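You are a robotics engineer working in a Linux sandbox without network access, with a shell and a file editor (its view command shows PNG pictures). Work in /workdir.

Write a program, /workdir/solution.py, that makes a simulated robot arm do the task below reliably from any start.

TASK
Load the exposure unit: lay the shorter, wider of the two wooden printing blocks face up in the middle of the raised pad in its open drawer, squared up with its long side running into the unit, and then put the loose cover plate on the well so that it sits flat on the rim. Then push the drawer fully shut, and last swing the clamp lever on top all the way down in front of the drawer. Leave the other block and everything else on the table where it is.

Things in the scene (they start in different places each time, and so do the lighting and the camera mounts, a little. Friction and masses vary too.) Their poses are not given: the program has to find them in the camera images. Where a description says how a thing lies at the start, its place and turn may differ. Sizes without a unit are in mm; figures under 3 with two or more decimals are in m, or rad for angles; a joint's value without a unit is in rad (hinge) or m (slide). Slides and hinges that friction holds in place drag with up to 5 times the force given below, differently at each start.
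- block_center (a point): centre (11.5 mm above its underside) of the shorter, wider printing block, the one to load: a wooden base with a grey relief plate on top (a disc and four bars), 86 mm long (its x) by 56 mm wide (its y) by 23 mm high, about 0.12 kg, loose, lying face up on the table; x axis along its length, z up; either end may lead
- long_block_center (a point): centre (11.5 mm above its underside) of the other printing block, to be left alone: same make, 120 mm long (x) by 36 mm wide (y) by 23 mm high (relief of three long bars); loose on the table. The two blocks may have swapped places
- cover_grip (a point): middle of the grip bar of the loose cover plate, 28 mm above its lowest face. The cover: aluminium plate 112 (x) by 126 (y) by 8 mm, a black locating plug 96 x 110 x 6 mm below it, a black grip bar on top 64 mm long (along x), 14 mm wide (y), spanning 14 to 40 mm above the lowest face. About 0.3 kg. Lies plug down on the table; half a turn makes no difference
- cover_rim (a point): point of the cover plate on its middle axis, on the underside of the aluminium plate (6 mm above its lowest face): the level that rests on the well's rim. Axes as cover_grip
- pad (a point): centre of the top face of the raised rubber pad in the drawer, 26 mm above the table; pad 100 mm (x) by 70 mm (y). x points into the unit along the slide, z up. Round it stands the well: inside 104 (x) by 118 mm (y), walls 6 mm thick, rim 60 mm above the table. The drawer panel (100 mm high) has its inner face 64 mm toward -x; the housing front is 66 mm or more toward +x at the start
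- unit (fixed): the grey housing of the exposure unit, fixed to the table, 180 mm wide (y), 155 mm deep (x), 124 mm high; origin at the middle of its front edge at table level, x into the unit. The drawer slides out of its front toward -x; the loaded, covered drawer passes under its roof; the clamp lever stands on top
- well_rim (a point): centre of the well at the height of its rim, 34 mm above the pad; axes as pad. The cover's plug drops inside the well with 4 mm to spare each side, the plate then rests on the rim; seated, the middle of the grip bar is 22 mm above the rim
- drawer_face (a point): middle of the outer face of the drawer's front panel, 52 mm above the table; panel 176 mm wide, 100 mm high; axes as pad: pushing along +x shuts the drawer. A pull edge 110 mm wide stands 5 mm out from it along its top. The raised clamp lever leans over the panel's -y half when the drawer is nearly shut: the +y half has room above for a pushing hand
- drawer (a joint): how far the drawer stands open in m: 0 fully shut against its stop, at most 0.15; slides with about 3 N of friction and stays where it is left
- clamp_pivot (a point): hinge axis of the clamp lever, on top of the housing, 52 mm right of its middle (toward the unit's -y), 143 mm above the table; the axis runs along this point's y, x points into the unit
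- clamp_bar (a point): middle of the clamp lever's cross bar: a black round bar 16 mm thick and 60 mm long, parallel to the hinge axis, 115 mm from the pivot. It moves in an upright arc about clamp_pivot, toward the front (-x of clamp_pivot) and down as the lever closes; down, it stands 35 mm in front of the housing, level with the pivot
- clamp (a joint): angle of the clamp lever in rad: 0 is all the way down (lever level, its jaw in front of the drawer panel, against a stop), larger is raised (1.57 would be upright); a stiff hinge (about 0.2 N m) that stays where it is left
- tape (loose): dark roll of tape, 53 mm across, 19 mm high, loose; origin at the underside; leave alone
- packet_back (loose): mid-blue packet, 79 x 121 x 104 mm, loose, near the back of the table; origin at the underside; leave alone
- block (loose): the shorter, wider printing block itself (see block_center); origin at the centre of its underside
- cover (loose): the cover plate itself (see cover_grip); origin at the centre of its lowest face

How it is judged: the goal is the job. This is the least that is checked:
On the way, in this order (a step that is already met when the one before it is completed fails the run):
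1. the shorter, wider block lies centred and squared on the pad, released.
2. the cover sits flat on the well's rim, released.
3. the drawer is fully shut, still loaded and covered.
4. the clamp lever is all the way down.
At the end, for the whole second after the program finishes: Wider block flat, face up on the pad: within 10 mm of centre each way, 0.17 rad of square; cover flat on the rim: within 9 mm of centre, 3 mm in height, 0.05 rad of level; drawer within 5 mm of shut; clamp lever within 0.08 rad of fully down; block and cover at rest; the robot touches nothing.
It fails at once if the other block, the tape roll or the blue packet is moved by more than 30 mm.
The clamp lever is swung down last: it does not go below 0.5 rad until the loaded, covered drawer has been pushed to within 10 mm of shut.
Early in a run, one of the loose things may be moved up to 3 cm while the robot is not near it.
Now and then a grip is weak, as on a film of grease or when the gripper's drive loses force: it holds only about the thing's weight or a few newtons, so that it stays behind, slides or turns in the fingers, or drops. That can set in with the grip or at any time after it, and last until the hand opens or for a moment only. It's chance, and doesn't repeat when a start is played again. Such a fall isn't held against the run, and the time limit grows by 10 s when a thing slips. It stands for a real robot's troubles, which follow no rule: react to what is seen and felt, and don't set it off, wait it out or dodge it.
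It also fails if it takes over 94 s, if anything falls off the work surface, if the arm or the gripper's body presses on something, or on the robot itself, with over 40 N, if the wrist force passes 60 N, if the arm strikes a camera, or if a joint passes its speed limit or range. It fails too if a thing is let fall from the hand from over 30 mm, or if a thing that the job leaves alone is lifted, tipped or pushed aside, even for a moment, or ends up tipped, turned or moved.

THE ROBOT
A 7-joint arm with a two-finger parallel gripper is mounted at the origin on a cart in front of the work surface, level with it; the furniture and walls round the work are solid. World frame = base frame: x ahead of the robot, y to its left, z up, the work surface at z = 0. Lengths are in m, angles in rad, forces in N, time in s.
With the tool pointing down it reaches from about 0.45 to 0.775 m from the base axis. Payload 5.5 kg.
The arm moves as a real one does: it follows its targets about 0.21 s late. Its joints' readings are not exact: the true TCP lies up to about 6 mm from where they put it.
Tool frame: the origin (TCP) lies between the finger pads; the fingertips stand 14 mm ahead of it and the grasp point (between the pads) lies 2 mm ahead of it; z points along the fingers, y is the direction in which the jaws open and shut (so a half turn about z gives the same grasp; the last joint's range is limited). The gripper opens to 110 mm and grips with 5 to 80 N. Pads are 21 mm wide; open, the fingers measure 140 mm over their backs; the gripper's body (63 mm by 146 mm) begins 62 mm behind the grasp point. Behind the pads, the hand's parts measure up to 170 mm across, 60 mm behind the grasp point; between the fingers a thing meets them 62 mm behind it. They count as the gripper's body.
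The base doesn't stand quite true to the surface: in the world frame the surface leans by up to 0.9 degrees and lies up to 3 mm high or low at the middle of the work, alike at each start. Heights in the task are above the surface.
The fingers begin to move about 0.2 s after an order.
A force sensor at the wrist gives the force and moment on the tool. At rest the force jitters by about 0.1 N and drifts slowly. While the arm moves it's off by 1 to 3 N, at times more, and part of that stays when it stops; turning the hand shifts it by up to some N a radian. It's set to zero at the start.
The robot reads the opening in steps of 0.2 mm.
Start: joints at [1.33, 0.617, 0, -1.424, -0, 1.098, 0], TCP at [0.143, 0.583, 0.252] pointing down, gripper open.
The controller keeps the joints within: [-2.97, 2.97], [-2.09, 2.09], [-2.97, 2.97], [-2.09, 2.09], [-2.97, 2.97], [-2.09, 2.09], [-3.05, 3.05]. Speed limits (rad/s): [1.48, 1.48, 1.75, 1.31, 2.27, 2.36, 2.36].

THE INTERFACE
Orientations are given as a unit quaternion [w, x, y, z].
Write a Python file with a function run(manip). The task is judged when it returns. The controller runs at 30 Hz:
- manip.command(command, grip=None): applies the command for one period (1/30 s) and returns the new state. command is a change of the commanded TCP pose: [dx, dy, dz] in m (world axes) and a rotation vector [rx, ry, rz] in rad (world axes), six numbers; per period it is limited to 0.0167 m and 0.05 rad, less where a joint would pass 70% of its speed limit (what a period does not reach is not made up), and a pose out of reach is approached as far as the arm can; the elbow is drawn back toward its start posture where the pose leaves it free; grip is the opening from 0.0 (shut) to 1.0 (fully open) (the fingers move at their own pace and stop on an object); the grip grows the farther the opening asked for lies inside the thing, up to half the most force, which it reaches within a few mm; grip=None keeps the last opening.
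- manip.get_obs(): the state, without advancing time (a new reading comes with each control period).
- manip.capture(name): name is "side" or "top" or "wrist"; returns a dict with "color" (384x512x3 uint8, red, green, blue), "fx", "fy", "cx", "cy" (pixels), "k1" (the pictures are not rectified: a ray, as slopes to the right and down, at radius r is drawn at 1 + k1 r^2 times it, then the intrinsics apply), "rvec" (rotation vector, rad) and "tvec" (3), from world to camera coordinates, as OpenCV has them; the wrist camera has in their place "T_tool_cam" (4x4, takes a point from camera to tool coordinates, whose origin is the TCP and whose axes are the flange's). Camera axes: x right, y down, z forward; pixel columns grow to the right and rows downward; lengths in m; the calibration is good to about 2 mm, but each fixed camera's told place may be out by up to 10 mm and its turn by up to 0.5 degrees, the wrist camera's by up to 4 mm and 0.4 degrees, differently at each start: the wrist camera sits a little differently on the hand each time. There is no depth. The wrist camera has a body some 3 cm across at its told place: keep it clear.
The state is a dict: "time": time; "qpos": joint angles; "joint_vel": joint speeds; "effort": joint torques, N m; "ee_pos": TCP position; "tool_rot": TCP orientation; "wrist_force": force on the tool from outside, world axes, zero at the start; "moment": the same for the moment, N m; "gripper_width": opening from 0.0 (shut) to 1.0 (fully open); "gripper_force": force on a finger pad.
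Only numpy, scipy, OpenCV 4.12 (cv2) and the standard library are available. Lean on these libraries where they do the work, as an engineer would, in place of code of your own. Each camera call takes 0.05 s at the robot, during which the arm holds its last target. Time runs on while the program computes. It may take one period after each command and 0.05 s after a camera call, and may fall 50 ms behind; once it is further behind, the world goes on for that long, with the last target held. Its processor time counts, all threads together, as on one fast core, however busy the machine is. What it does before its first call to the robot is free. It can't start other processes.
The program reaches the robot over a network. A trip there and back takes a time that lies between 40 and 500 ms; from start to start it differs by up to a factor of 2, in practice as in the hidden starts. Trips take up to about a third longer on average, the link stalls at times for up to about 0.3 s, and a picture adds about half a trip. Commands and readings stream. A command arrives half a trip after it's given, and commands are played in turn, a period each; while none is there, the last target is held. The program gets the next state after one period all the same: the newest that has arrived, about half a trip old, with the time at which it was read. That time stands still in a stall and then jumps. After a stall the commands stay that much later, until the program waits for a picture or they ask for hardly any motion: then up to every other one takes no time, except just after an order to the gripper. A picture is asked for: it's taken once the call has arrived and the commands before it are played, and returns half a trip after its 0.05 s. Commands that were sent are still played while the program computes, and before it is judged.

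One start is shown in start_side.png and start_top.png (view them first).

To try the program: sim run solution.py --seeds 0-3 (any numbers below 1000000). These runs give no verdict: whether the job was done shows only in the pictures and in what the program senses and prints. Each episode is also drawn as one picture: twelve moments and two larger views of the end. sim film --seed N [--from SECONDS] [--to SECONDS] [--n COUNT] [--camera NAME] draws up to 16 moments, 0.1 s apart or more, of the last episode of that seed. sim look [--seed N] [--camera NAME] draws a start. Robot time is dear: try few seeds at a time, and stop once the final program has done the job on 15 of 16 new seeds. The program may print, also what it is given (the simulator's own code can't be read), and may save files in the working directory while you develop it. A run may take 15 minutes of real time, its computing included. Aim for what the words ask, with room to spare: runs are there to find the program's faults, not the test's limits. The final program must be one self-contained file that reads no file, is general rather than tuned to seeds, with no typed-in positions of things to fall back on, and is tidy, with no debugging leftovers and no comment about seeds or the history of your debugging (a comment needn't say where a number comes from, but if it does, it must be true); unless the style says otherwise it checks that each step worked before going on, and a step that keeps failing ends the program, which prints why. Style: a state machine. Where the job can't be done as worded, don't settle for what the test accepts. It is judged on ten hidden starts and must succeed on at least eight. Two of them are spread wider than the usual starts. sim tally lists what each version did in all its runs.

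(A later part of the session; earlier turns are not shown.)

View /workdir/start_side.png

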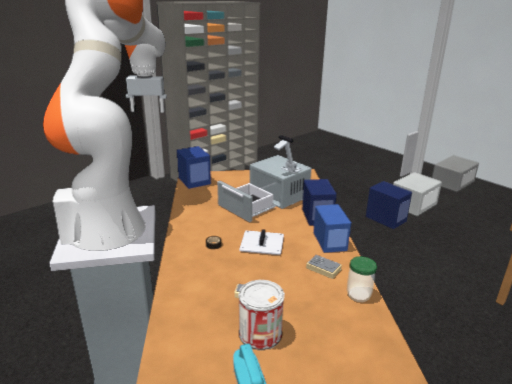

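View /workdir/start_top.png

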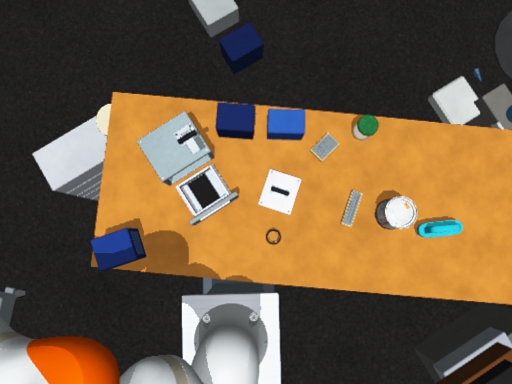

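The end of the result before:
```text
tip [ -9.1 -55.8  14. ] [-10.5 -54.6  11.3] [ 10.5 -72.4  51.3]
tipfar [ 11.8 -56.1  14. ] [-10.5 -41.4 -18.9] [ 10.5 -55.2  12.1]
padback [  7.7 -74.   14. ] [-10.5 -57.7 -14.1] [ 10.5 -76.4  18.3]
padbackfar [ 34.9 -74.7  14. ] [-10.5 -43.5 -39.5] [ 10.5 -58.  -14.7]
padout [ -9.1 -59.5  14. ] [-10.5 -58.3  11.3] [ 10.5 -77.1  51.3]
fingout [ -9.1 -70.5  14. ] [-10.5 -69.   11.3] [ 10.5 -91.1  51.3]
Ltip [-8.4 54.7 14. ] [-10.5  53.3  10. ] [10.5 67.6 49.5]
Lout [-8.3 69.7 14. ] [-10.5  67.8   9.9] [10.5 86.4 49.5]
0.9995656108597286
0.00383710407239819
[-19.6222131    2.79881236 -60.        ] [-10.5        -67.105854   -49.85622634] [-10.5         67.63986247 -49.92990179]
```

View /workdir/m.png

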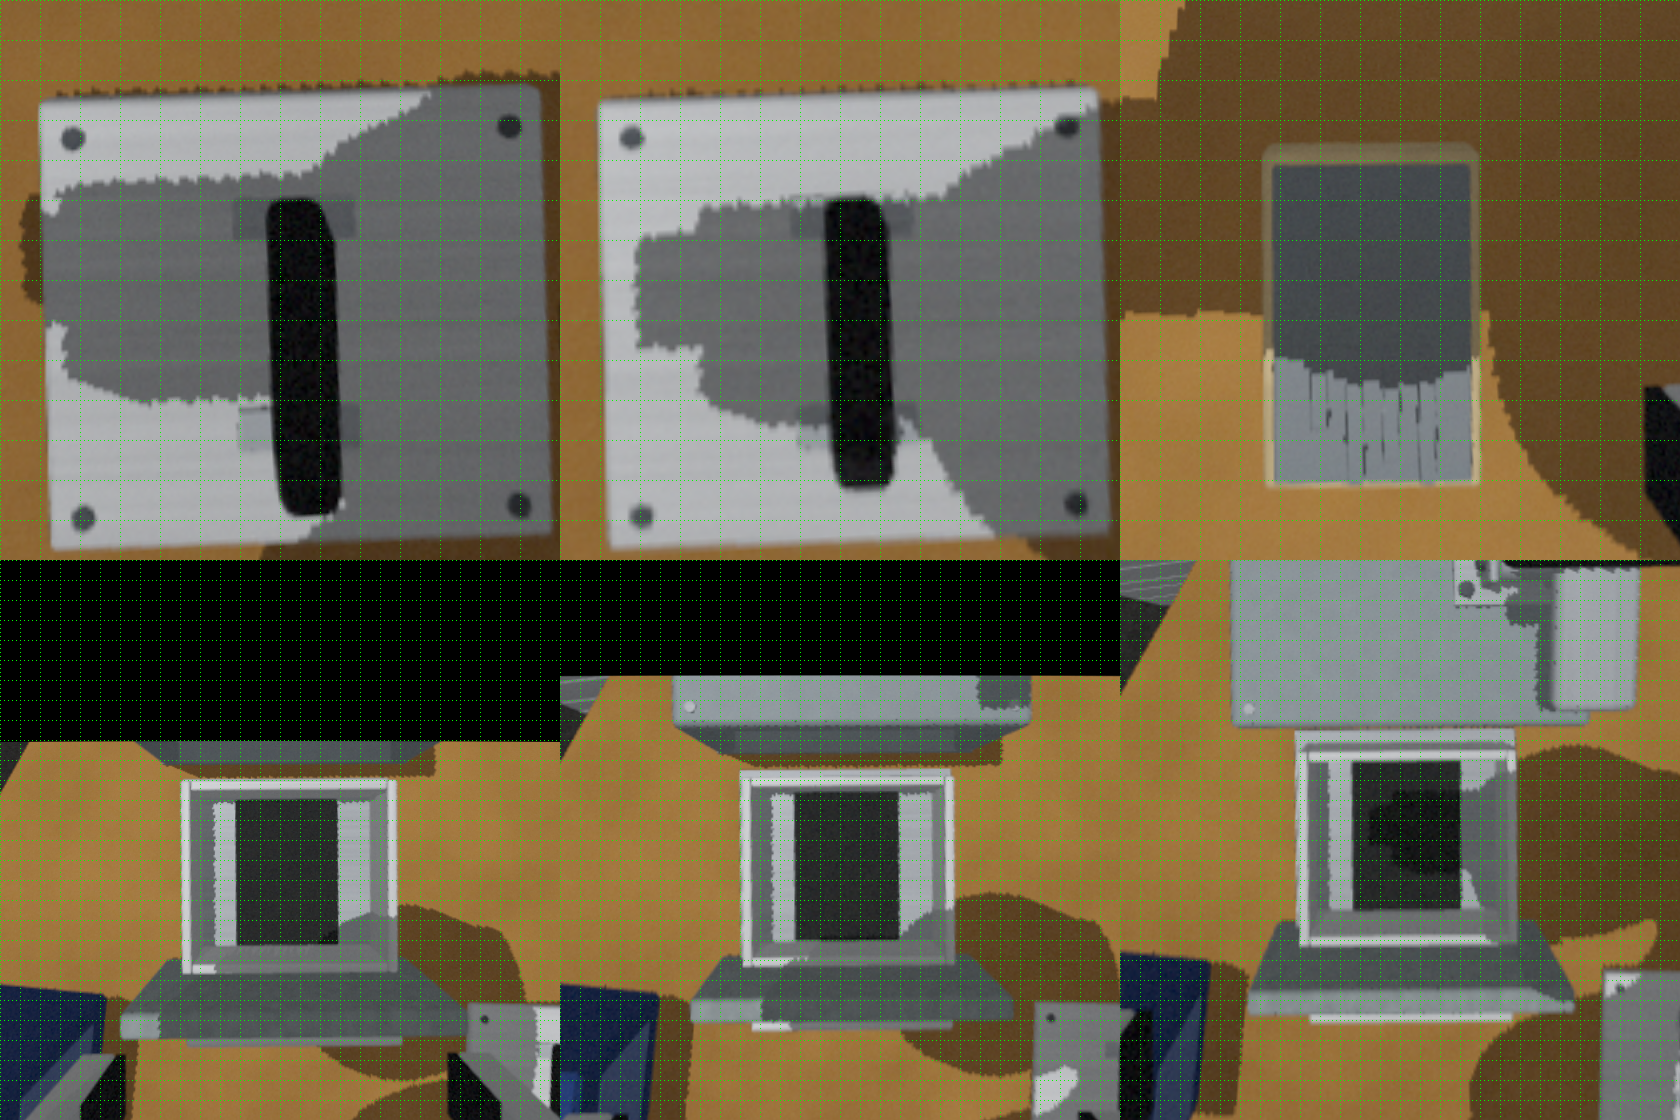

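```bash
cd /workdir; cat > a_head.py <<'E'
"""Load the exposure unit: block on the pad, cover on the well, drawer shut, clamp down.

The top camera finds things roughly; the wrist camera then fits their edges to about a
millimetre. Contacts are made slowly under a force guard. A state machine (class Job) runs the
steps and checks each one. Lengths are in m, angles in rad; a pose is a 4x4 matrix.
"""
import itertools
from collections import Counter, namedtuple

import cv2
import numpy as np
from scipy import ndimage, optimize
from scipy.spatial.transform import Rotation

cv2.setNumThreads(1)

# Hand
MAX_OPENING = 0.110
TIP = 0.014                     # fingertips ahead of the TCP
FINGER_HALF_WIDTH = 0.0105
FINGER_THICKNESS = 0.015
BODY_BEHIND_TCP = 0.058
BODY_HALF = (0.032, 0.073)
CAMERA_REACH = 0.081            # the wrist camera sits this far ahead of the TCP, along the heading

# Drawer and unit. The "well" frame lies on the table under the pad's centre, x into the unit.
PAD_TOP = 0.026
RIM_TOP = 0.060
PANEL_INNER = 0.064
PANEL_THICKNESS = 0.012
PULL_EDGE = 0.005
PANEL_TOP = 0.102
HOUSING_TOP = 0.124
PIVOT = np.array([0.080, -0.052, 0.143])    # in the unit's frame
LEVER_LENGTH = 0.115
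BAR_RADIUS = 0.008


# ------------------------------------------------------------------------------------ geometry

def pose(x=0.0, y=0.0, z=0.0, yaw=0.0, pitch=0.0):
    T = np.eye(4)
    T[:3, :3] = Rotation.from_euler("yz", [pitch, yaw]).as_matrix()
    T[:3, 3] = x, y, z
    return T


def nudge(T, step):
    """T moved by a translation and a rotation vector, both in its own axes."""
    D = np.eye(4)
    D[:3, :3] = cv2.Rodrigues(np.asarray(step[3:], float))[0]
    D[:3, 3] = step[:3]
    return T @ D


def apply(T, points):
    return np.asarray(points) @ T[:3, :3].T + T[:3, 3]


def yaw_of(T):
    return np.arctan2(T[1, 0], T[0, 0])


def tilt_of(T):
    return np.arccos(min(1.0, abs(T[2, 2])))


def wrap(angle, period=2 * np.pi):
    return (angle + period / 2) % period - period / 2


def azimuth(p):
    return np.arctan2(p[1], p[0])


def corners(xs, ys, zs):
    return np.array(list(itertools.product(xs, ys, zs)), float)


def hand_pose(target):
    """Tool pose for [x, y, z, heading]: fingers down, wrist camera toward the heading."""
    return pose(*target) @ np.diag([-1.0, 1.0, -1.0, 1.0])


E
cat > b_vision.py <<'E'
# -------------------------------------------------------------------------------------- vision

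WARM, DARK = 0, 1   # kinds of edge: grey inside and table or wood outside; dark inside
EDGE_STEP = np.array([0.16, 0.45])  # step in warmth, or in log brightness, of a clear edge


class View:
    """A picture with its camera, and the shadow-tolerant features the searches work on."""

    def __init__(self, shot, camera, tool=None, opening=0.0):
        self.shot, self.camera, self.tool = shot, camera, tool
        self.to_camera = np.linalg.inv(camera)
        r, g, b = cv2.split(shot["color"].astype(np.float32))
        high, low = np.maximum(np.maximum(r, g), b), np.minimum(np.minimum(r, g), b)
        self.linear = (r - b, (r + g + b) / 3)
        self.warmth = (r - b) / (r + b + 12)
        self.light = np.log(self.linear[1] + 6)
        self.grey = np.clip((0.42 - (high - low) / (high + 12)) / 0.25, 0, 1)
        self.seen = np.ones_like(r)
        self.seen[[0, -1]] = self.seen[:, [0, -1]] = 0
        if tool is not None:
            self.hide(tool, corners((-0.022, 0.022), (-0.1, 0.1), (-0.075, -0.053)))
            for side in (-1, 1):
                ys = side * (opening / 2 + np.array([-0.001, FINGER_THICKNESS + 0.001]))
                self.hide(tool, corners((-0.012, 0.012), ys, (-0.060, TIP + 0.001)))

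    def project(self, points):
        p = apply(self.to_camera, points)
        ray = p[..., :2] / np.maximum(p[..., 2:], 0.01)
        ray *= 1 + self.shot["k1"] * np.minimum((ray ** 2).sum(-1, keepdims=True), 2.0)
        return ray * (self.shot["fx"], self.shot["fy"]) + (self.shot["cx"], self.shot["cy"])

    def hide(self, T, solid):
        """Mark the picture behind a convex solid as unseen."""
        hull = cv2.convexHull(self.project(apply(T, solid)).round().astype(np.int32))
        cv2.fillConvexPoly(self.seen, hull, 0)

    @staticmethod
    def sample(image, pixels):
        return cv2.remap(image, pixels.astype(np.float32), None, cv2.INTER_LINEAR)

    def eye(self, T):
        """The camera's place in the frame T."""
        return apply(np.linalg.inv(T), self.camera[:3, 3])


class Grid:
    """A square patch of the table; rows run along x, columns along y."""

    def __init__(self, centre, half, cell):
        self.cell = cell
        self.origin = np.asarray(centre[:2]) - half
        ticks = np.arange(0, 2 * half, cell)
        self.xy = self.origin + np.stack(np.meshgrid(ticks, ticks, indexing="ij"), -1)
        self.radius = np.linalg.norm(self.xy, axis=-1)

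    def pixels(self, view, z):
        return view.project(np.dstack([self.xy, np.full_like(self.radius, z)]))

    def index(self, points):
        return (np.asarray(points)[..., :2] - self.origin) / self.cell

    def read(self, values, points):
        return ndimage.map_coordinates(values, self.index(points).T, order=1, mode="nearest")

    def paint(self, values, T, xs, ys, value):
        outline = self.index(apply(T, corners(xs, ys, [0])))[:, ::-1]
        cv2.fillConvexPoly(values, cv2.convexHull(outline.round().astype(np.int32)), value)


# A template is a plan-view pattern at one height: a list of (feature, weight, region), where a
# region is the half sizes of a rectangle, those of a hole in it, and its offset along x.
Template = namedtuple("Template", "height terms")
Region = namedtuple("Region", "outer hole shift", defaults=((0, 0), 0.0))

BLOCK_TEMPLATE = Template(0.022, [
    ("grey", 1.0, Region((0.040, 0.025))),
    ("grey", -1.0, Region((0.052, 0.037), (0.043, 0.028)))])
BLOCK_RIM_TEMPLATE = Template(0.022, [   # the block's own wooden rim, on any background
    ("warmth", -4.0, Region((0.040, 0.025))),
    ("warmth", 4.0, Region((0.044, 0.029), (0.041, 0.026)))])
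LONG_BLOCK_TEMPLATE = Template(0.022, [
    ("grey", 1.0, Region((0.057, 0.015))),
    ("grey", -1.0, Region((0.069, 0.027), (0.060, 0.018)))])
COVER_TEMPLATE = Template(0.020, [
    ("grey", 0.6, Region((0.054, 0.061))),
    ("grey", -0.6, Region((0.068, 0.075), (0.058, 0.065))),
    ("light", -0.25, Region((0.030, 0.007))),
    ("light", 0.25, Region((0.048, 0.055), (0.040, 0.020)))])
WELL_TEMPLATE = Template(PAD_TOP, [
    ("light", -0.4, Region((0.042, 0.032))),
    ("light", 0.4, Region((0.042, 0.052), (0.050, 0.037))),
    ("grey", 0.5, Region((0.050, 0.062))),
    ("grey", 0.5, Region((0.030, 0.070), shift=0.130)),
    ("grey", -0.5, Region((0.015, 0.050), shift=-0.135))])


def search(view, template, grid, yaws, base=0.0, allowed=True):
    """Best match of a template, standing at height base, over a grid and yaws: pose and score."""
    pixels = grid.pixels(view, base + template.height)
    seen = view.sample(view.seen, pixels) > 0.99
    maps = {}
    for name in {term[0] for term in template.terms}:
        values = view.sample(getattr(view, name), pixels)
        maps[name] = np.where(seen, values, np.median(values[seen]) if seen.any() else 0)
    half = max(np.hypot(r.outer[0] + abs(r.shift), r.outer[1]) for _, _, r in template.terms)
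    n = int(half / grid.cell) + 1
    gx, gy = np.mgrid[-n:n + 1, -n:n + 1] * grid.cell
    best = (None, -np.inf)
    for yaw in yaws:
        x, y = gx * np.cos(yaw) + gy * np.sin(yaw), gy * np.cos(yaw) - gx * np.sin(yaw)
        kernels = dict.fromkeys(maps, 0.0)
        for name, weight, region in template.terms:
            outer, hole = ((abs(x - region.shift) < hx) & (abs(y) < hy) for hx, hy in region[:2])
            kernels[name] = kernels[name] + weight * (outer & ~hole) / (outer & ~hole).sum()
        score = sum(cv2.filter2D(maps[name], -1, kernels[name].astype(np.float32)) for name in maps)
        score = np.where(seen & allowed, score, -9.0)
        cell = np.unravel_index(score.argmax(), score.shape)
        if score[cell] > best[1]:
            best = (pose(*grid.xy[cell], base, yaw), score[cell])
    return best


# An edge model maps the camera's place in a thing's frame to rows of
# [point (3), tangent (3), outward direction (3), kind].

def edge(a, b, outward, kind, spacing=0.003):
    a, b = np.asarray(a, float), np.asarray(b, float)
    length = np.linalg.norm(b - a)
    points = np.linspace(a, b, max(3, int(length / spacing)))
    return np.hstack([points, np.tile([*(b - a) / length, *outward, kind], (len(points), 1))])


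def slab_outline(eye, hx, hy, bottom, top, kind, inset=0.004):
    """Silhouette of a flat box: a side that faces the camera ends at its lower edge."""
    rows = []
    for s in (-1, 1):
        z = bottom if s * eye[0] > hx else top
        rows.append(edge((s * hx, inset - hy, z), (s * hx, hy - inset, z), (s, 0, 0), kind))
        z = bottom if s * eye[1] > hy else top
        rows.append(edge((inset - hx, s * hy, z), (hx - inset, s * hy, z), (0, s, 0), kind))
    return np.vstack(rows)


def block_edges(eye):
    return slab_outline(eye, 0.041, 0.026, 0.020, 0.022, WARM)


def screw_edges(eye):
    a = np.linspace(0, 2 * np.pi, 12, endpoint=False)
    out = np.c_[np.cos(a), np.sin(a), 0 * a]
    return np.vstack([np.c_[centre + 0.003 * out, np.cross((0, 0, 1), out), out, DARK + 0 * a]
                      for centre in corners((-0.048, 0.048), (-0.055, 0.055), [0.0145])])


def cover_edges(eye):
    return np.vstack([slab_outline(eye, 0.056, 0.063, 0.0065, 0.0135, WARM, 0.006)[::2],
                      screw_edges(eye)])


def well_edges(eye):
    """Pad and rim, as seen from above the well."""
    rows = [slab_outline(eye, 0.050, 0.035, PAD_TOP, PAD_TOP, DARK),
            edge((-0.058, -0.055, RIM_TOP), (-0.058, 0.055, RIM_TOP), (1, 0, 0), DARK, 0.005)]
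    for s in (-1, 1):
        rows.append(edge((-0.035, s * 0.065, RIM_TOP), (0.054, s * 0.065, RIM_TOP), (0, s, 0), WARM))
    return np.vstack(rows)


def housing_edges(eye):
    """Outline of the housing's front against the table, as seen from above the well."""
    rows = []
    for s in (-1, 1):
        rows.append(edge((0, s * 0.050, 0.001), (0, s * 0.086, 0.001), (-1, 0, 0), WARM))
        rows.append(edge((0.001, s * 0.089, 0.01), (0.001, s * 0.089, 0.11), (-1, s, 0), WARM, 0.01))
    return np.vstack(rows)


def panel_edges(eye):
    """Top front edge of the drawer's panel, on the half clear of the lever (well frame)."""
    x = -PANEL_INNER - PANEL_THICKNESS
    return np.vstack([
        edge((x, 0.062, 0.101), (x, 0.085, 0.101), (-1, 0, 0), WARM),
        edge((x - PULL_EDGE, -0.01, 0.098), (x - PULL_EDGE, 0.052, 0.098), (-1, 0, 0), WARM)])


def bar_edges(eye):
    """Silhouette of the lever's cross bar, in a frame at its middle."""
    across = np.cross((0, 1, 0), eye) / np.hypot(eye[0], eye[2])
    return np.vstack([edge(s * BAR_RADIUS * across - (0, 0.024, 0),
                           s * BAR_RADIUS * across + (0, 0.024, 0), s * across, DARK, 0.002)
                      for s in (-1, 1)])


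def finger_edges(eye):
    """Tip and far edges of the black pads of the open fingers, in the tool frame."""
    rows, w = [], FINGER_HALF_WIDTH
    for s in (-1, 1):
        y = s * MAX_OPENING / 2
        rows.append(edge((0.002 - w, y, TIP), (w - 0.002, y, TIP), (0, 0, 1), DARK, 0.001))
        rows.append(edge((w, y, -0.010), (w, y, TIP - 0.002), (1, 0, 0), DARK, 0.001))
        rows.append(edge((-w, y + s * 0.005, TIP), (-w, y + s * 0.013, TIP), (0, 0, 1), WARM, 0.0005))
    return np.vstack(rows)


def edge_profiles(view, rows, T, offsets):
    """Sample across each edge: its pixel, its normal, the sampled pixels, and the outward step
    of its feature at each offset (1 is a clear edge, -1 stands for unseen)."""
    at, along, out = (view.project(apply(T, rows[:, :3] + 0.001 * d))
                      for d in (0, rows[:, 3:6], rows[:, 6:9]))
    normal = (along - at)[:, ::-1] * (1, -1)
    normal *= np.sign((normal * (out - at)).sum(1, keepdims=True))
    normal /= np.linalg.norm(normal, axis=1, keepdims=True) + 1e-9
    kind = rows[:, 9].astype(int)
    pixels = at[:, None] + offsets[:, None] * normal[:, None]
    sides = (pixels + 1.25 * normal[:, None], pixels - 1.25 * normal[:, None])
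    warmth, light = (view.sample(f, sides[0]) - view.sample(f, sides[1])
                     for f in (view.warmth, view.light))
    step = np.where(kind[:, None] == WARM, warmth, light) / EDGE_STEP[kind, None]
    seen = view.sample(view.seen, sides[0]) * view.sample(view.seen, sides[1]) > 0.99
    return at, normal, pixels, np.where(seen, step, -1.0)


def edge_score(view, rows, T):
    """How strongly the picture shows the model's edges at the pose T, from 0 to 1."""
    step = edge_profiles(view, rows, T, np.array([-1.0, 0.0, 1.0]))[3]
    return np.clip(step / 2, 0, 1).mean()


def fit(view, model, start, sigma, radii=(7, 3, 2)):
    """Refine a pose on the picture's edges. sigma is how far each of its six coordinates may
    plausibly be off (0 holds it). Returns the pose and the share of the edges that agree."""
    sigma = np.asarray(sigma, float)
    x = np.zeros(6)
    for radius in radii:
        T = nudge(start, x * sigma)
        rows = model(view.eye(T))
        offsets = np.arange(-radius, radius + 0.1, 0.5)
        at, normal, pixels, step = edge_profiles(view, rows, T, offsets)
        best = (np.minimum(step, 4) - 0.04 * abs(offsets)).argmax(1)
        each = np.arange(len(rows))
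        found = step[each, best] > 0.5
        if found.sum() < 10:
            return start, 0.0
        # The features place an edge too far on its dark side; the raw colour does not.
        fine = np.arange(-2, 2.1, 0.5)
        across = pixels[each, best][:, None] + fine[:, None] * normal[:, None]
        raw = np.where(rows[:, 9:] == WARM, *(view.sample(f, across) for f in view.linear))
        slope = np.maximum(np.diff(raw), 1e-3) ** 2
        hit = pixels[each, best] + normal * (slope @ (fine[1:] - 0.25) / slope.sum(1))[:, None]

        def misses(x):
            drawn = view.project(apply(nudge(start, x * sigma), rows[found, :3]))
            return ((drawn - hit[found]) * normal[found]).sum(1)

        def loss(z):
            rho = np.array([np.log1p(z), 1 / (1 + z), -1 / (1 + z) ** 2])
            rho[:, -6:] = z[-6:], np.ones(6), np.zeros(6)
            return rho

        x = optimize.least_squares(lambda x: np.r_[misses(x), x], x, loss=loss,
                                   f_scale=radius / 4, max_nfev=12, ftol=1e-3).x
    visible = max((step[:, len(offsets) // 2] != -1).sum(), len(rows) / 2)
    return nudge(start, x * sigma), (abs(misses(x)) < 1.0).sum() / visible


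def bar_position(angle):
    return PIVOT + LEVER_LENGTH * np.array([-np.cos(angle), 0, np.sin(angle)])


def best_along(view, model, poses, values):
    """The value of a one-parameter family of poses that suits the picture best, and its score."""
    scores = [edge_score(view, model(view.eye(T)), T) for T in map(poses, values)]
    return values[np.argmax(scores)], max(scores)


E
cat a_head.py b_vision.py > V.py
cat > tv.py <<'E'
from V import *
import pickle,time
np.set_printoptions(precision=4,suppress=True,linewidth=150)
top,s,sh,l=pickle.load(open('d/p1.pk','rb'))
def fixed(c):
    return View(c,np.linalg.inv(nudge(np.eye(4),np.r_[c['tvec'],c['rvec']])))
def tool(o):
    T=np.eye(4);T[:3,:3]=Rotation.from_quat(np.roll(o['tool_rot'],-1)).as_matrix();T[:3,3]=o['ee_pos'];return T
def wv(i,off=np.eye(4)):
    c,o=sh[i];return View(c,tool(o)@off@c['T_tool_cam'],tool(o),o['gripper_width']*.11)
def pr(T): return np.r_[T[:3,3]*1000,np.degrees(Rotation.from_matrix(T[:3,:3]).as_euler('xyz'))].round(1)
def draw(v,items,k=2):
    im=cv2.resize(v.shot['color'][...,::-1]*(.6+.4*v.seen[...,None]),None,fx=k,fy=k).astype('u1')
    for m,T in items:
        for p in v.project(apply(T,m(v.eye(T))[:,:3])): cv2.circle(im,tuple(((p+.5)*k-.5).round().astype(int).tolist()),1,(0,255,0),-1)
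    return im
if __name__=='__main__':
  v=fixed(top);g=Grid((.5,-.05),.55,.004);ok=(g.radius>.35)&(g.radius<.85)&(g.xy[...,0]>.25);P={}
  for n,t,y in(('b',BLOCK_TEMPLATE,np.pi),('l',LONG_BLOCK_TEMPLATE,np.pi),('c',COVER_TEMPLATE,np.pi),('w',WELL_TEMPLATE,2*np.pi)):
    t0=time.time();T,sc=search(v,t,g,np.arange(0,y,np.pi/18),allowed=ok);P[n]=T;print(n,pr(T),sc,time.time()-t0)
  for i in range(9):
    c,o=sh[i];v=View(c,c['T_tool_cam']);T,q=fit(v,finger_edges,np.eye(4),[.004]*3+[0]*3,(12,4,2));print('fing',i,pr(T),q)
    if i==0: off=np.linalg.inv(T);ims=[draw(v,[(finger_edges,T)])]
  for n,t,m,ii in(('w',WELL_TEMPLATE,well_edges,(0,1,2,3)),('c',COVER_TEMPLATE,cover_edges,(5,6)),('b',BLOCK_TEMPLATE,block_edges,(7,8,9))):
    for i in ii:
      t0=time.time();v=wv(i,off);T,sc=search(v,t,Grid(P[n][:2,3],.15,.002),yaw_of(P[n])+np.arange(-.2,.21,.05));t1=time.time()
      T2,q=fit(v,m,T,[.01,.01,.01,.01,.01,.1]);print(n,i,pr(T),round(sc,2),pr(T2),round(q,2),round(t1-t0,2),round(time.time()-t1,2))
      it=[(m,T2)]
      if n=='w':
        gap,sc=best_along(v,housing_edges,lambda x:T2@pose(x),np.arange(.06,.092,.0005));print(' gap',gap,sc);it.append((housing_edges,T2@pose(gap)))
        if i==0:U=T2@pose(gap)
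        if i==1:
          a,sc=best_along(v,bar_edges,lambda a:U@pose(*bar_position(a)),np.arange(0,1.9,.01));print(' lever',a,sc);B,q=fit(v,bar_edges,U@pose(*bar_position(a)),[.01,0,.01,0,0,0]);print(pr(np.linalg.inv(U)@B),bar_position(a),q);it.append((bar_edges,B))
      if i in(0,1,2,6,8):ims.append(draw(v,it))
  cv2.imwrite('m.png',np.vstack([np.hstack(ims[i:i+2]) for i in(0,2,4)]))
  print([(round(o['time'],2),round(o['gripper_width']*110)) for c,o in l[-40::2]])
E
python3 tv.py
```

View /workdir/m.png

```text
b [ 514. -324.    0.    0.    0.  100.] 0.9326462 0.23141193389892578
l [ 390. -420.    0.    0.    0.    0.] 0.92566407 0.2126302719116211
c [450. -24.   0.   0.   0.  20.] 0.8616334 0.5765886306762695
w [518. 216.   0.   0.   0.  20.] 1.6287545 0.6646285057067871
fing 0 [ 1.1 -0.7 -0.3  0.   0.   0. ] 0.7090909090909091
fing 1 [ 1.1 -0.8 -0.2  0.   0.   0. ] 0.6636363636363637
fing 2 [ 1.2 -0.7 -0.6  0.   0.   0. ] 0.8
fing 3 [ 1.2 -0.7 -0.5  0.   0.   0. ] 1.0
fing 4 [ 1.2 -0.7 -0.4  0.   0.   0. ] 1.0
fing 5 [ 1.2 -0.7 -0.6  0.   0.   0. ] 1.0
fing 6 [ 1.2 -0.7 -0.7  0.   0.   0. ] 1.0
fing 7 [ 1.4 -0.6 -0.6  0.   0.   0. ] 0.7818181818181819
fing 8 [ 1.1 -0.7 -0.4  0.   0.   0. ] 0.9
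w 0 [492.  202.    0.    0.    0.   22.9] 1.35 [491.2 203.8   4.4  -0.6  -0.   22.3] 0.55 0.16 0.05
 gap 0.08700000000000002 0.0224330878977309
w 1 [508.  210.    0.    0.    0.   22.9] 1.54 [515.1 214.4   5.7  -0.6  -0.3  22.6] 0.89 0.17 0.06
 gap 0.0655 0.38362344341640847
 lever 1.59 0.7692083576579153
[ 83.2 -52.  254.5  -0.    0.   -0. ] [ 0.0822 -0.052   0.258 ] 1.0
w 2 [512.  210.    0.    0.    0.   22.9] 1.01 [514.  212.9   1.6   0.2  -0.1  22.4] 1.0 0.17 0.04
 gap 0.07850000000000001 0.6458726769963664
w 3 [530.  220.    0.    0.    0.   22.9] 1.45 [524.  217.9   1.9   0.2  -0.4  22.5] 0.71 0.16 0.06
 gap 0.0675 0.9144067612757522
c 5 [446. -26.   0.   0.   0.  20.] 1.06 [443.5 -26.3  -0.6   0.2  -0.1  20.4] 0.95 0.09 0.04
c 6 [446. -26.   0.   0.   0.  20.] 1.04 [443.5 -26.8  -0.4   0.2  -0.1  20.5] 0.95 0.09 0.04
b 7 [ 520.  -320.     0.     0.     0.    94.3] 0.98 [ 522.2 -322.     8.     0.     0.    94.4] 0.95 0.04 0.04
b 8 [ 520.  -320.     0.     0.     0.    94.3] 0.98 [ 518.9 -315.5   -7.4   -0.1   -0.5   94.1] 0.88 0.06 0.05
b 9 [ 520.  -324.     0.     0.     0.    94.3] 0.94 [ 521.  -322.3    0.9   -0.    -0.    94.3] 0.98 0.05 0.06
[(18.27, 110), (18.57, 110), (18.64, 110), (18.71, 110), (18.77, 110), (18.84, 93), (18.9, 71), (18.98, 41), (19.04, 14), (19.1, 4), (19.18, 1), (19.24, 0), (19.3, 0), (19.38, 0), (19.44, 0), (19.5, 0), (19.57, 0), (19.64, 0), (19.71, 0), (19.77, 0)]
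```

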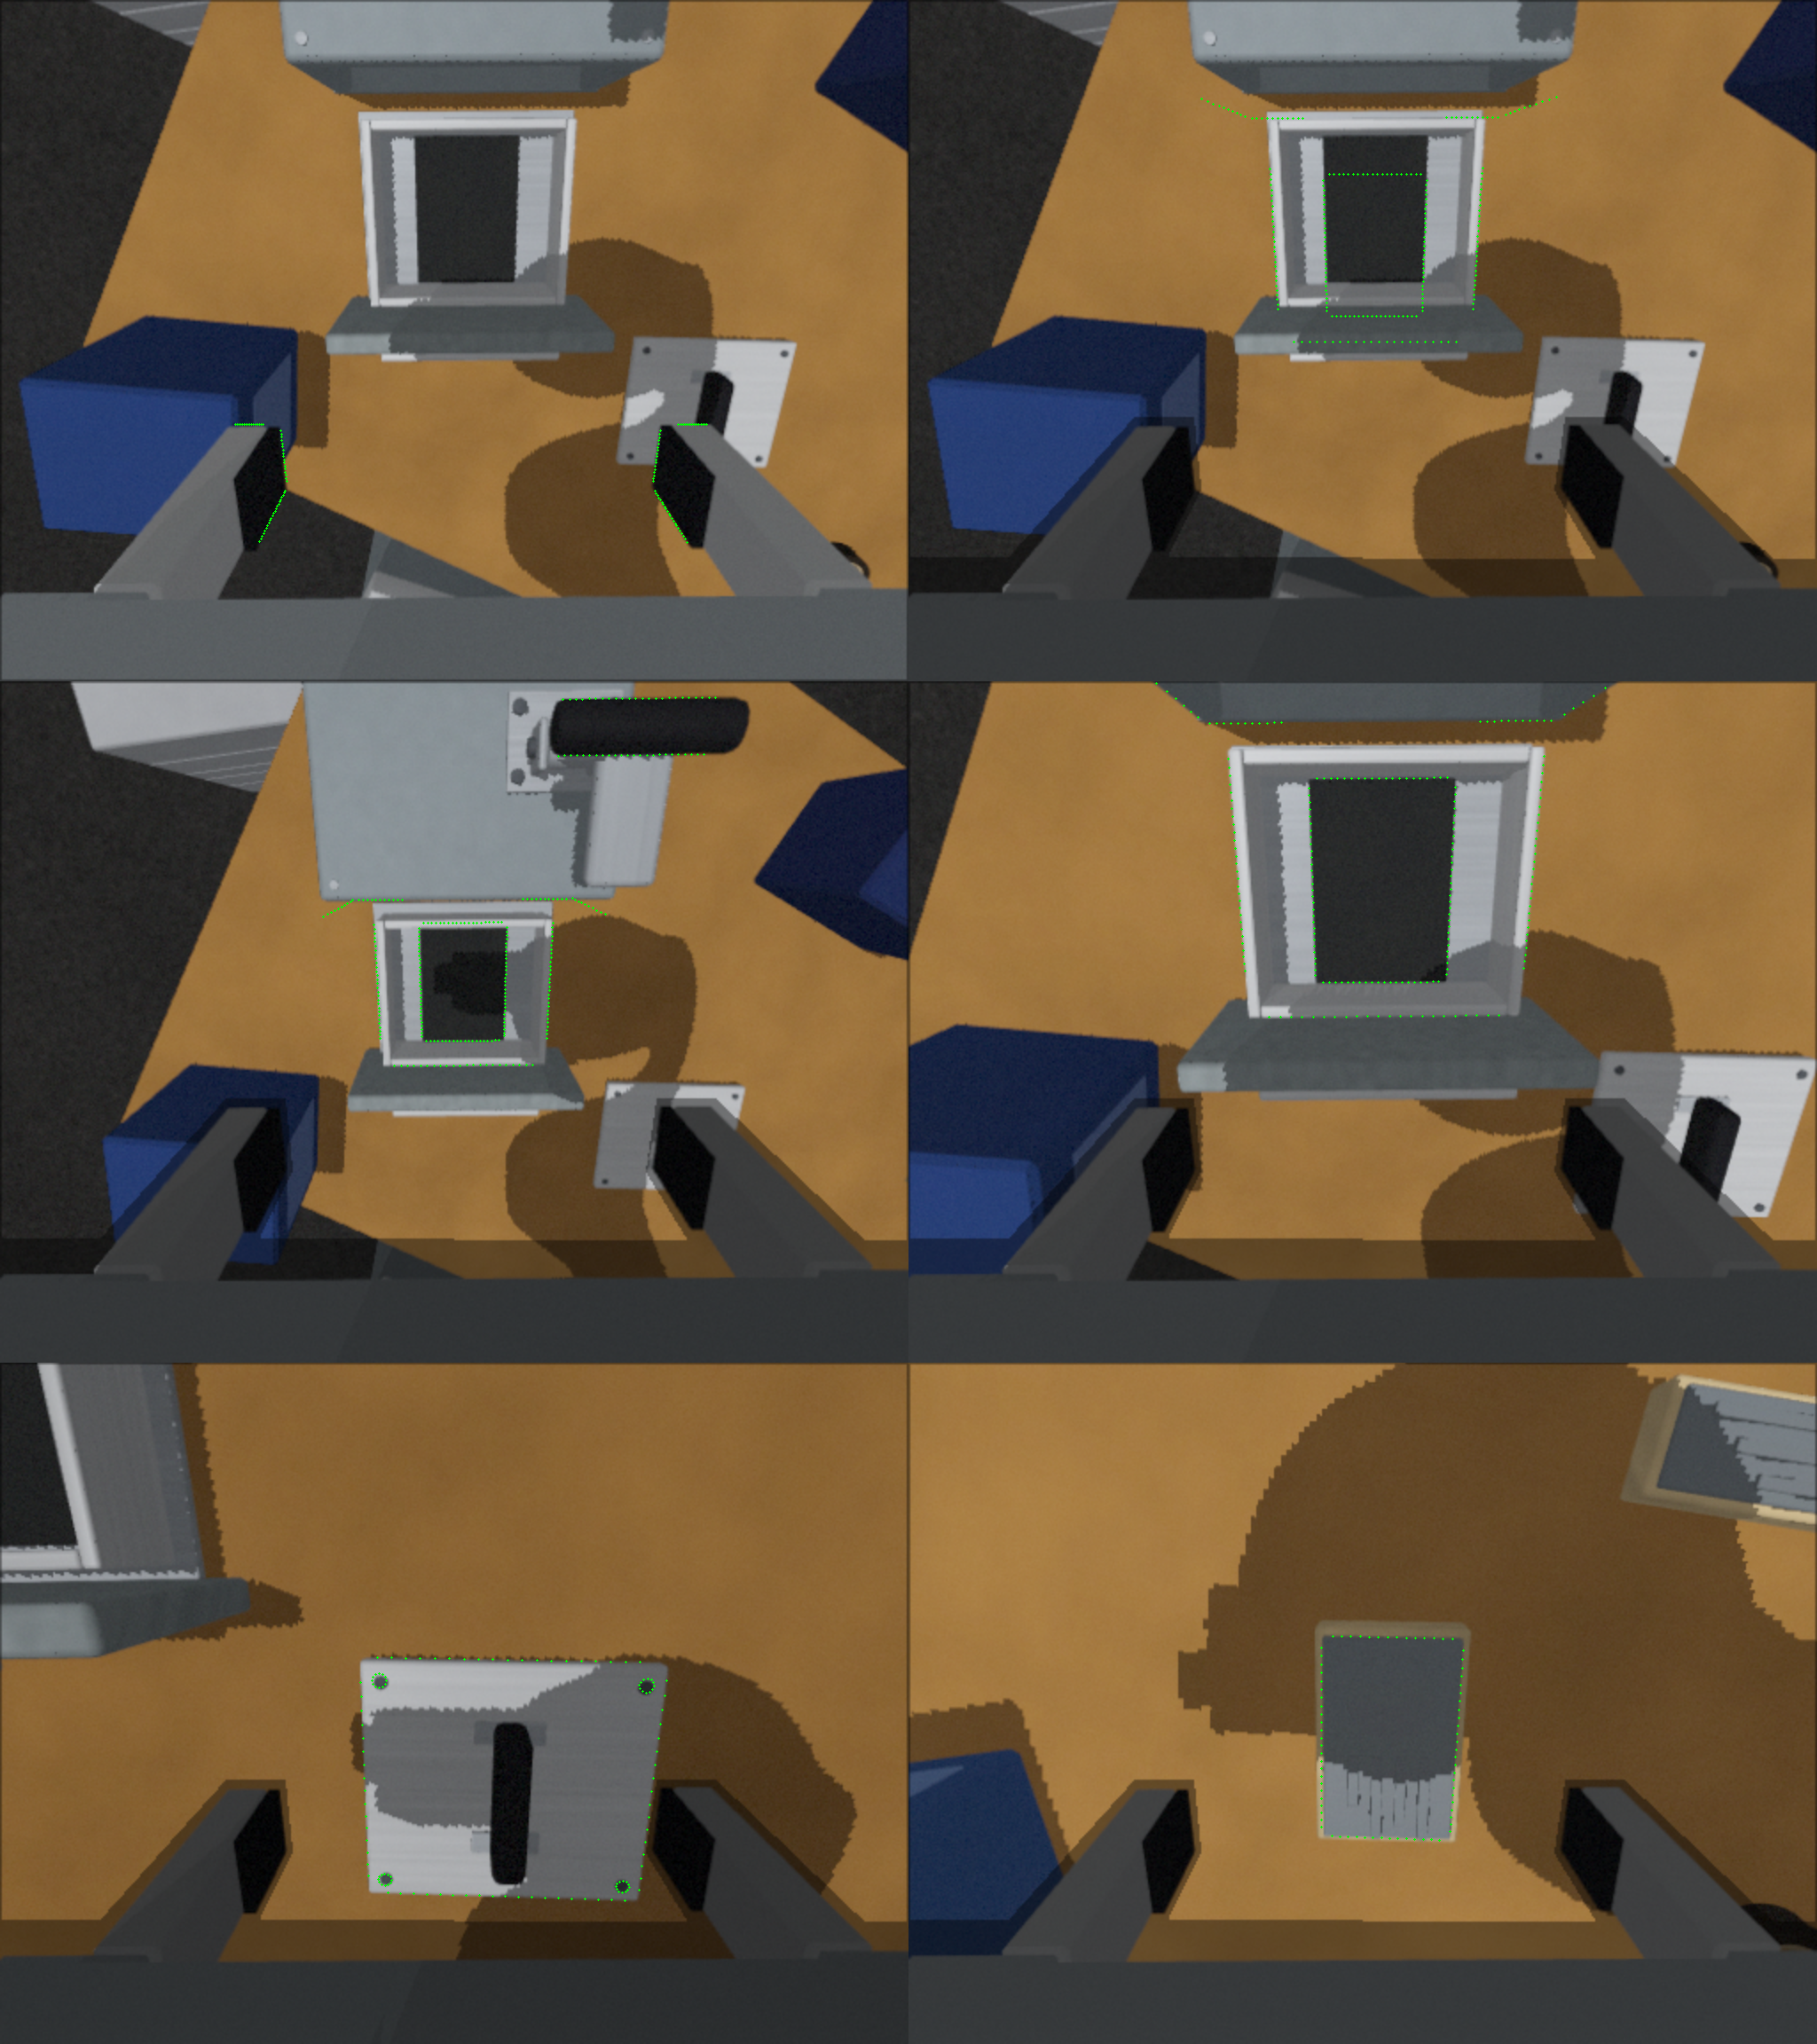

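```bash
cd /workdir; python3 - <<'E'
s=open('b_vision.py').read()
s=s.replace('''WELL_TEMPLATE = Template(PAD_TOP, [
    ("light", -0.4, Region((0.042, 0.032))),
    ("light", 0.4, Region((0.042, 0.052), (0.050, 0.037))),
    ("grey", 0.5, Region((0.050, 0.062))),
    ("grey", 0.5, Region((0.030, 0.070), shift=0.130)),
    ("grey", -0.5, Region((0.015, 0.050), shift=-0.135))])
''','''WELL_TEMPLATE = Template(PAD_TOP, [
    ("light", -0.5, Region((0.049, 0.034))),
    ("light", 0.5, Region((0.062, 0.050), (0.051, 0.036))),
    ("grey", 0.5, Region((0.055, 0.062)))])
UNIT_TEMPLATE = Template(PAD_TOP, WELL_TEMPLATE.terms + [
    ("grey", 0.5, Region((0.020, 0.060), shift=0.120))])
''')
s=s.replace("self.warmth = (r - b) / (r + b + 12)","self.warmth = np.minimum((r - b) / (r + b + 12), 0.2)    # wood and table look alike")
s=s.replace("EDGE_STEP = np.array([0.16, 0.45])","EDGE_STEP = np.array([0.10, 0.45])")
s=s.replace("fine = np.arange(-2, 2.1, 0.5)","fine = np.arange(-1.5, 1.6, 0.5)")
s=s.replace('''        best = (np.minimum(step, 4) - 0.04 * abs(offsets)).argmax(1)
''','''        best = (np.minimum(step, 4) - 0.04 * abs(offsets)).argmax(1)
''')
s=s.replace("(-0.075, -0.053)","(-0.075, -0.056)").replace("(-0.022, 0.022)","(-0.021, 0.021)")
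open('b_vision.py','w').write(s)
E
cat a_head.py b_vision.py > V.py; sed -i "s/('w',WELL_TEMPLATE,2\*np.pi)/('w',UNIT_TEMPLATE,2*np.pi)/" tv.py; python3 tv.py; python3 - <<'E'
from tv import *
off=pose(-.0012,.0007,.0005)
ims=[]
for i in (7,8,9):
    v=wv(i,off);T=pose(.5205,-.321,0,np.radians(94.3))
    rows=block_edges(v.eye(T));o=np.arange(-8,8.1,.25)
    # profiles in mm on plane z=.022
    for ax,s,h in((0,1,.041),(0,-1,.041),(1,1,.026),(1,-1,.026)):
        d=np.arange(-.004,.0081,.001);t=np.linspace(-.02,.02,20)
        P=np.zeros((20,len(d),3));P[...,2]=.022;P[...,ax]=s*(h+d);P[...,1-ax]=t[:,None]
        print(i,ax,s,v.sample(v.linear[0],v.project(apply(T,P))).mean(0).round())
E
```

```text
b [ 514. -324.    0.    0.    0.  100.] 0.9326462 0.22129297256469727
l [ 390. -420.    0.    0.    0.    0.] 0.92566407 0.22292113304138184
c [450. -24.   0.   0.   0.  20.] 0.8616334 0.5959885120391846
w [522. 220.   0.   0.   0.  20.] 1.707633 0.550621747970581
fing 0 [ 1.  -0.7 -0.3  0.   0.   0. ] 0.7181818181818181
fing 1 [ 1.1 -0.8 -0.2  0.   0.   0. ] 0.6636363636363637
fing 2 [ 1.2 -0.7 -0.6  0.   0.   0. ] 0.8
fing 3 [ 1.2 -0.7 -0.6  0.   0.   0. ] 0.990909090909091
fing 4 [ 1.2 -0.7 -0.5  0.   0.   0. ] 0.990909090909091
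fing 5 [ 1.2 -0.7 -0.7  0.   0.   0. ] 1.0
fing 6 [ 1.2 -0.7 -0.7  0.   0.   0. ] 0.9818181818181818
fing 7 [ 1.5 -0.6 -0.6  0.   0.   0. ] 0.7909090909090909
fing 8 [ 1.1 -0.7 -0.4  0.   0.   0. ] 0.8636363636363636
w 0 [514.  212.    0.    0.    0.   22.9] 1.1 [514.4 213.2   3.6  -0.6  -0.1  22.5] 1.0 0.12 0.06
 gap 0.07800000000000001 0.8470441883222924
w 1 [510.  212.    0.    0.    0.   22.9] 1.15 [515.  214.4   5.7  -0.6  -0.3  22.5] 0.89 0.1 0.05
 gap 0.0665 0.4172776375143301
 lever 1.46 0.8864378796683418
[ 67.6 -52.  254.8   0.    0.    0. ] [ 0.0673 -0.052   0.2573] 1.0
w 2 [514.  212.    0.    0.    0.   22.9] 1.08 [513.9 212.9   1.5   0.2  -0.1  22.4] 1.0 0.09 0.04
 gap 0.07900000000000001 0.6581597012423334
w 3 [514.  214.    0.    0.    0.   22.9] 1.12 [513.7 213.6   1.8   0.2  -0.4  22.6] 1.0 0.09 0.05
 gap 0.07950000000000002 0.8363405145290825
c 5 [446. -26.   0.   0.   0.  20.] 1.06 [443.3 -26.4  -0.8   0.1  -0.1  20.4] 0.95 0.1 0.04
c 6 [446. -26.   0.   0.   0.  20.] 1.04 [443.3 -26.9  -0.5   0.2  -0.1  20.5] 0.97 0.11 0.05
b 7 [ 520.  -320.     0.     0.     0.    94.3] 0.98 [ 518.1 -315.8  -11.1   -0.1   -0.2   94.4] 1.0 0.05 0.04
b 8 [ 520.  -320.     0.     0.     0.    94.3] 0.98 [ 518.6 -315.2   -8.4   -0.1   -0.6   94.5] 0.97 0.05 0.05
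b 9 [ 520.  -324.     0.     0.     0.    94.3] 0.94 [ 519.5 -324.   -11.5   -0.     0.    94.5] 0.58 0.05 0.04
[(18.27, 110), (18.57, 110), (18.64, 110), (18.71, 110), (18.77, 110), (18.84, 93), (18.9, 71), (18.98, 41), (19.04, 14), (19.1, 4), (19.18, 1), (19.24, 0), (19.3, 0), (19.38, 0), (19.44, 0), (19.5, 0), (19.57, 0), (19.64, 0), (19.71, 0), (19.77, 0)]
7 0 1 [-11. -11. -11. -11.  -7.  22.  54.  76.  94.  99.  99.  99.  99.]
7 0 -1 [ 8. 34. 40. 39. 40. 51. 59. 59. 59. 59. 60. 61. 60.]
7 1 1 [-11. -11. -10.   5.  44.  56.  81.  96.  96.  97.  97.  97.  97.]
7 1 -1 [-9. -8. 14. 46. 48. 48. 73. 84. 84. 83. 83. 82. 82.]
8 0 1 [-12. -12. -12. -12.  -6.  37.  80.  99. 100. 100. 100. 100. 100.]
8 0 -1 [-1. 33. 41. 40. 38. 38. 47. 59. 60. 60. 60. 60. 60.]
8 1 1 [-8. -8. -8. -8. 26. 43. 52. 78. 78. 70. 64. 59. 59.]
8 1 -1 [-9. -3. 40. 46. 59. 81. 80. 80. 81. 81. 81. 81. 81.]
9 0 1 [-11. -11. -11.  -8.  -4.  -3.  -3.  -3.  -3.  -2.  -3.  -2.  -2.]
9 0 -1 [ 1. 31. 40. 39. 37. 40. 53. 57. 58. 57. 57. 58. 58.]
9 1 1 [-9. -9. -9. -7. 34. 45. 57. 81. 82. 82. 82. 83. 84.]
9 1 -1 [-10.  -8.  31.  48.  49.  84.  84.  84.  84.  85.  84.  84.  84.]
```

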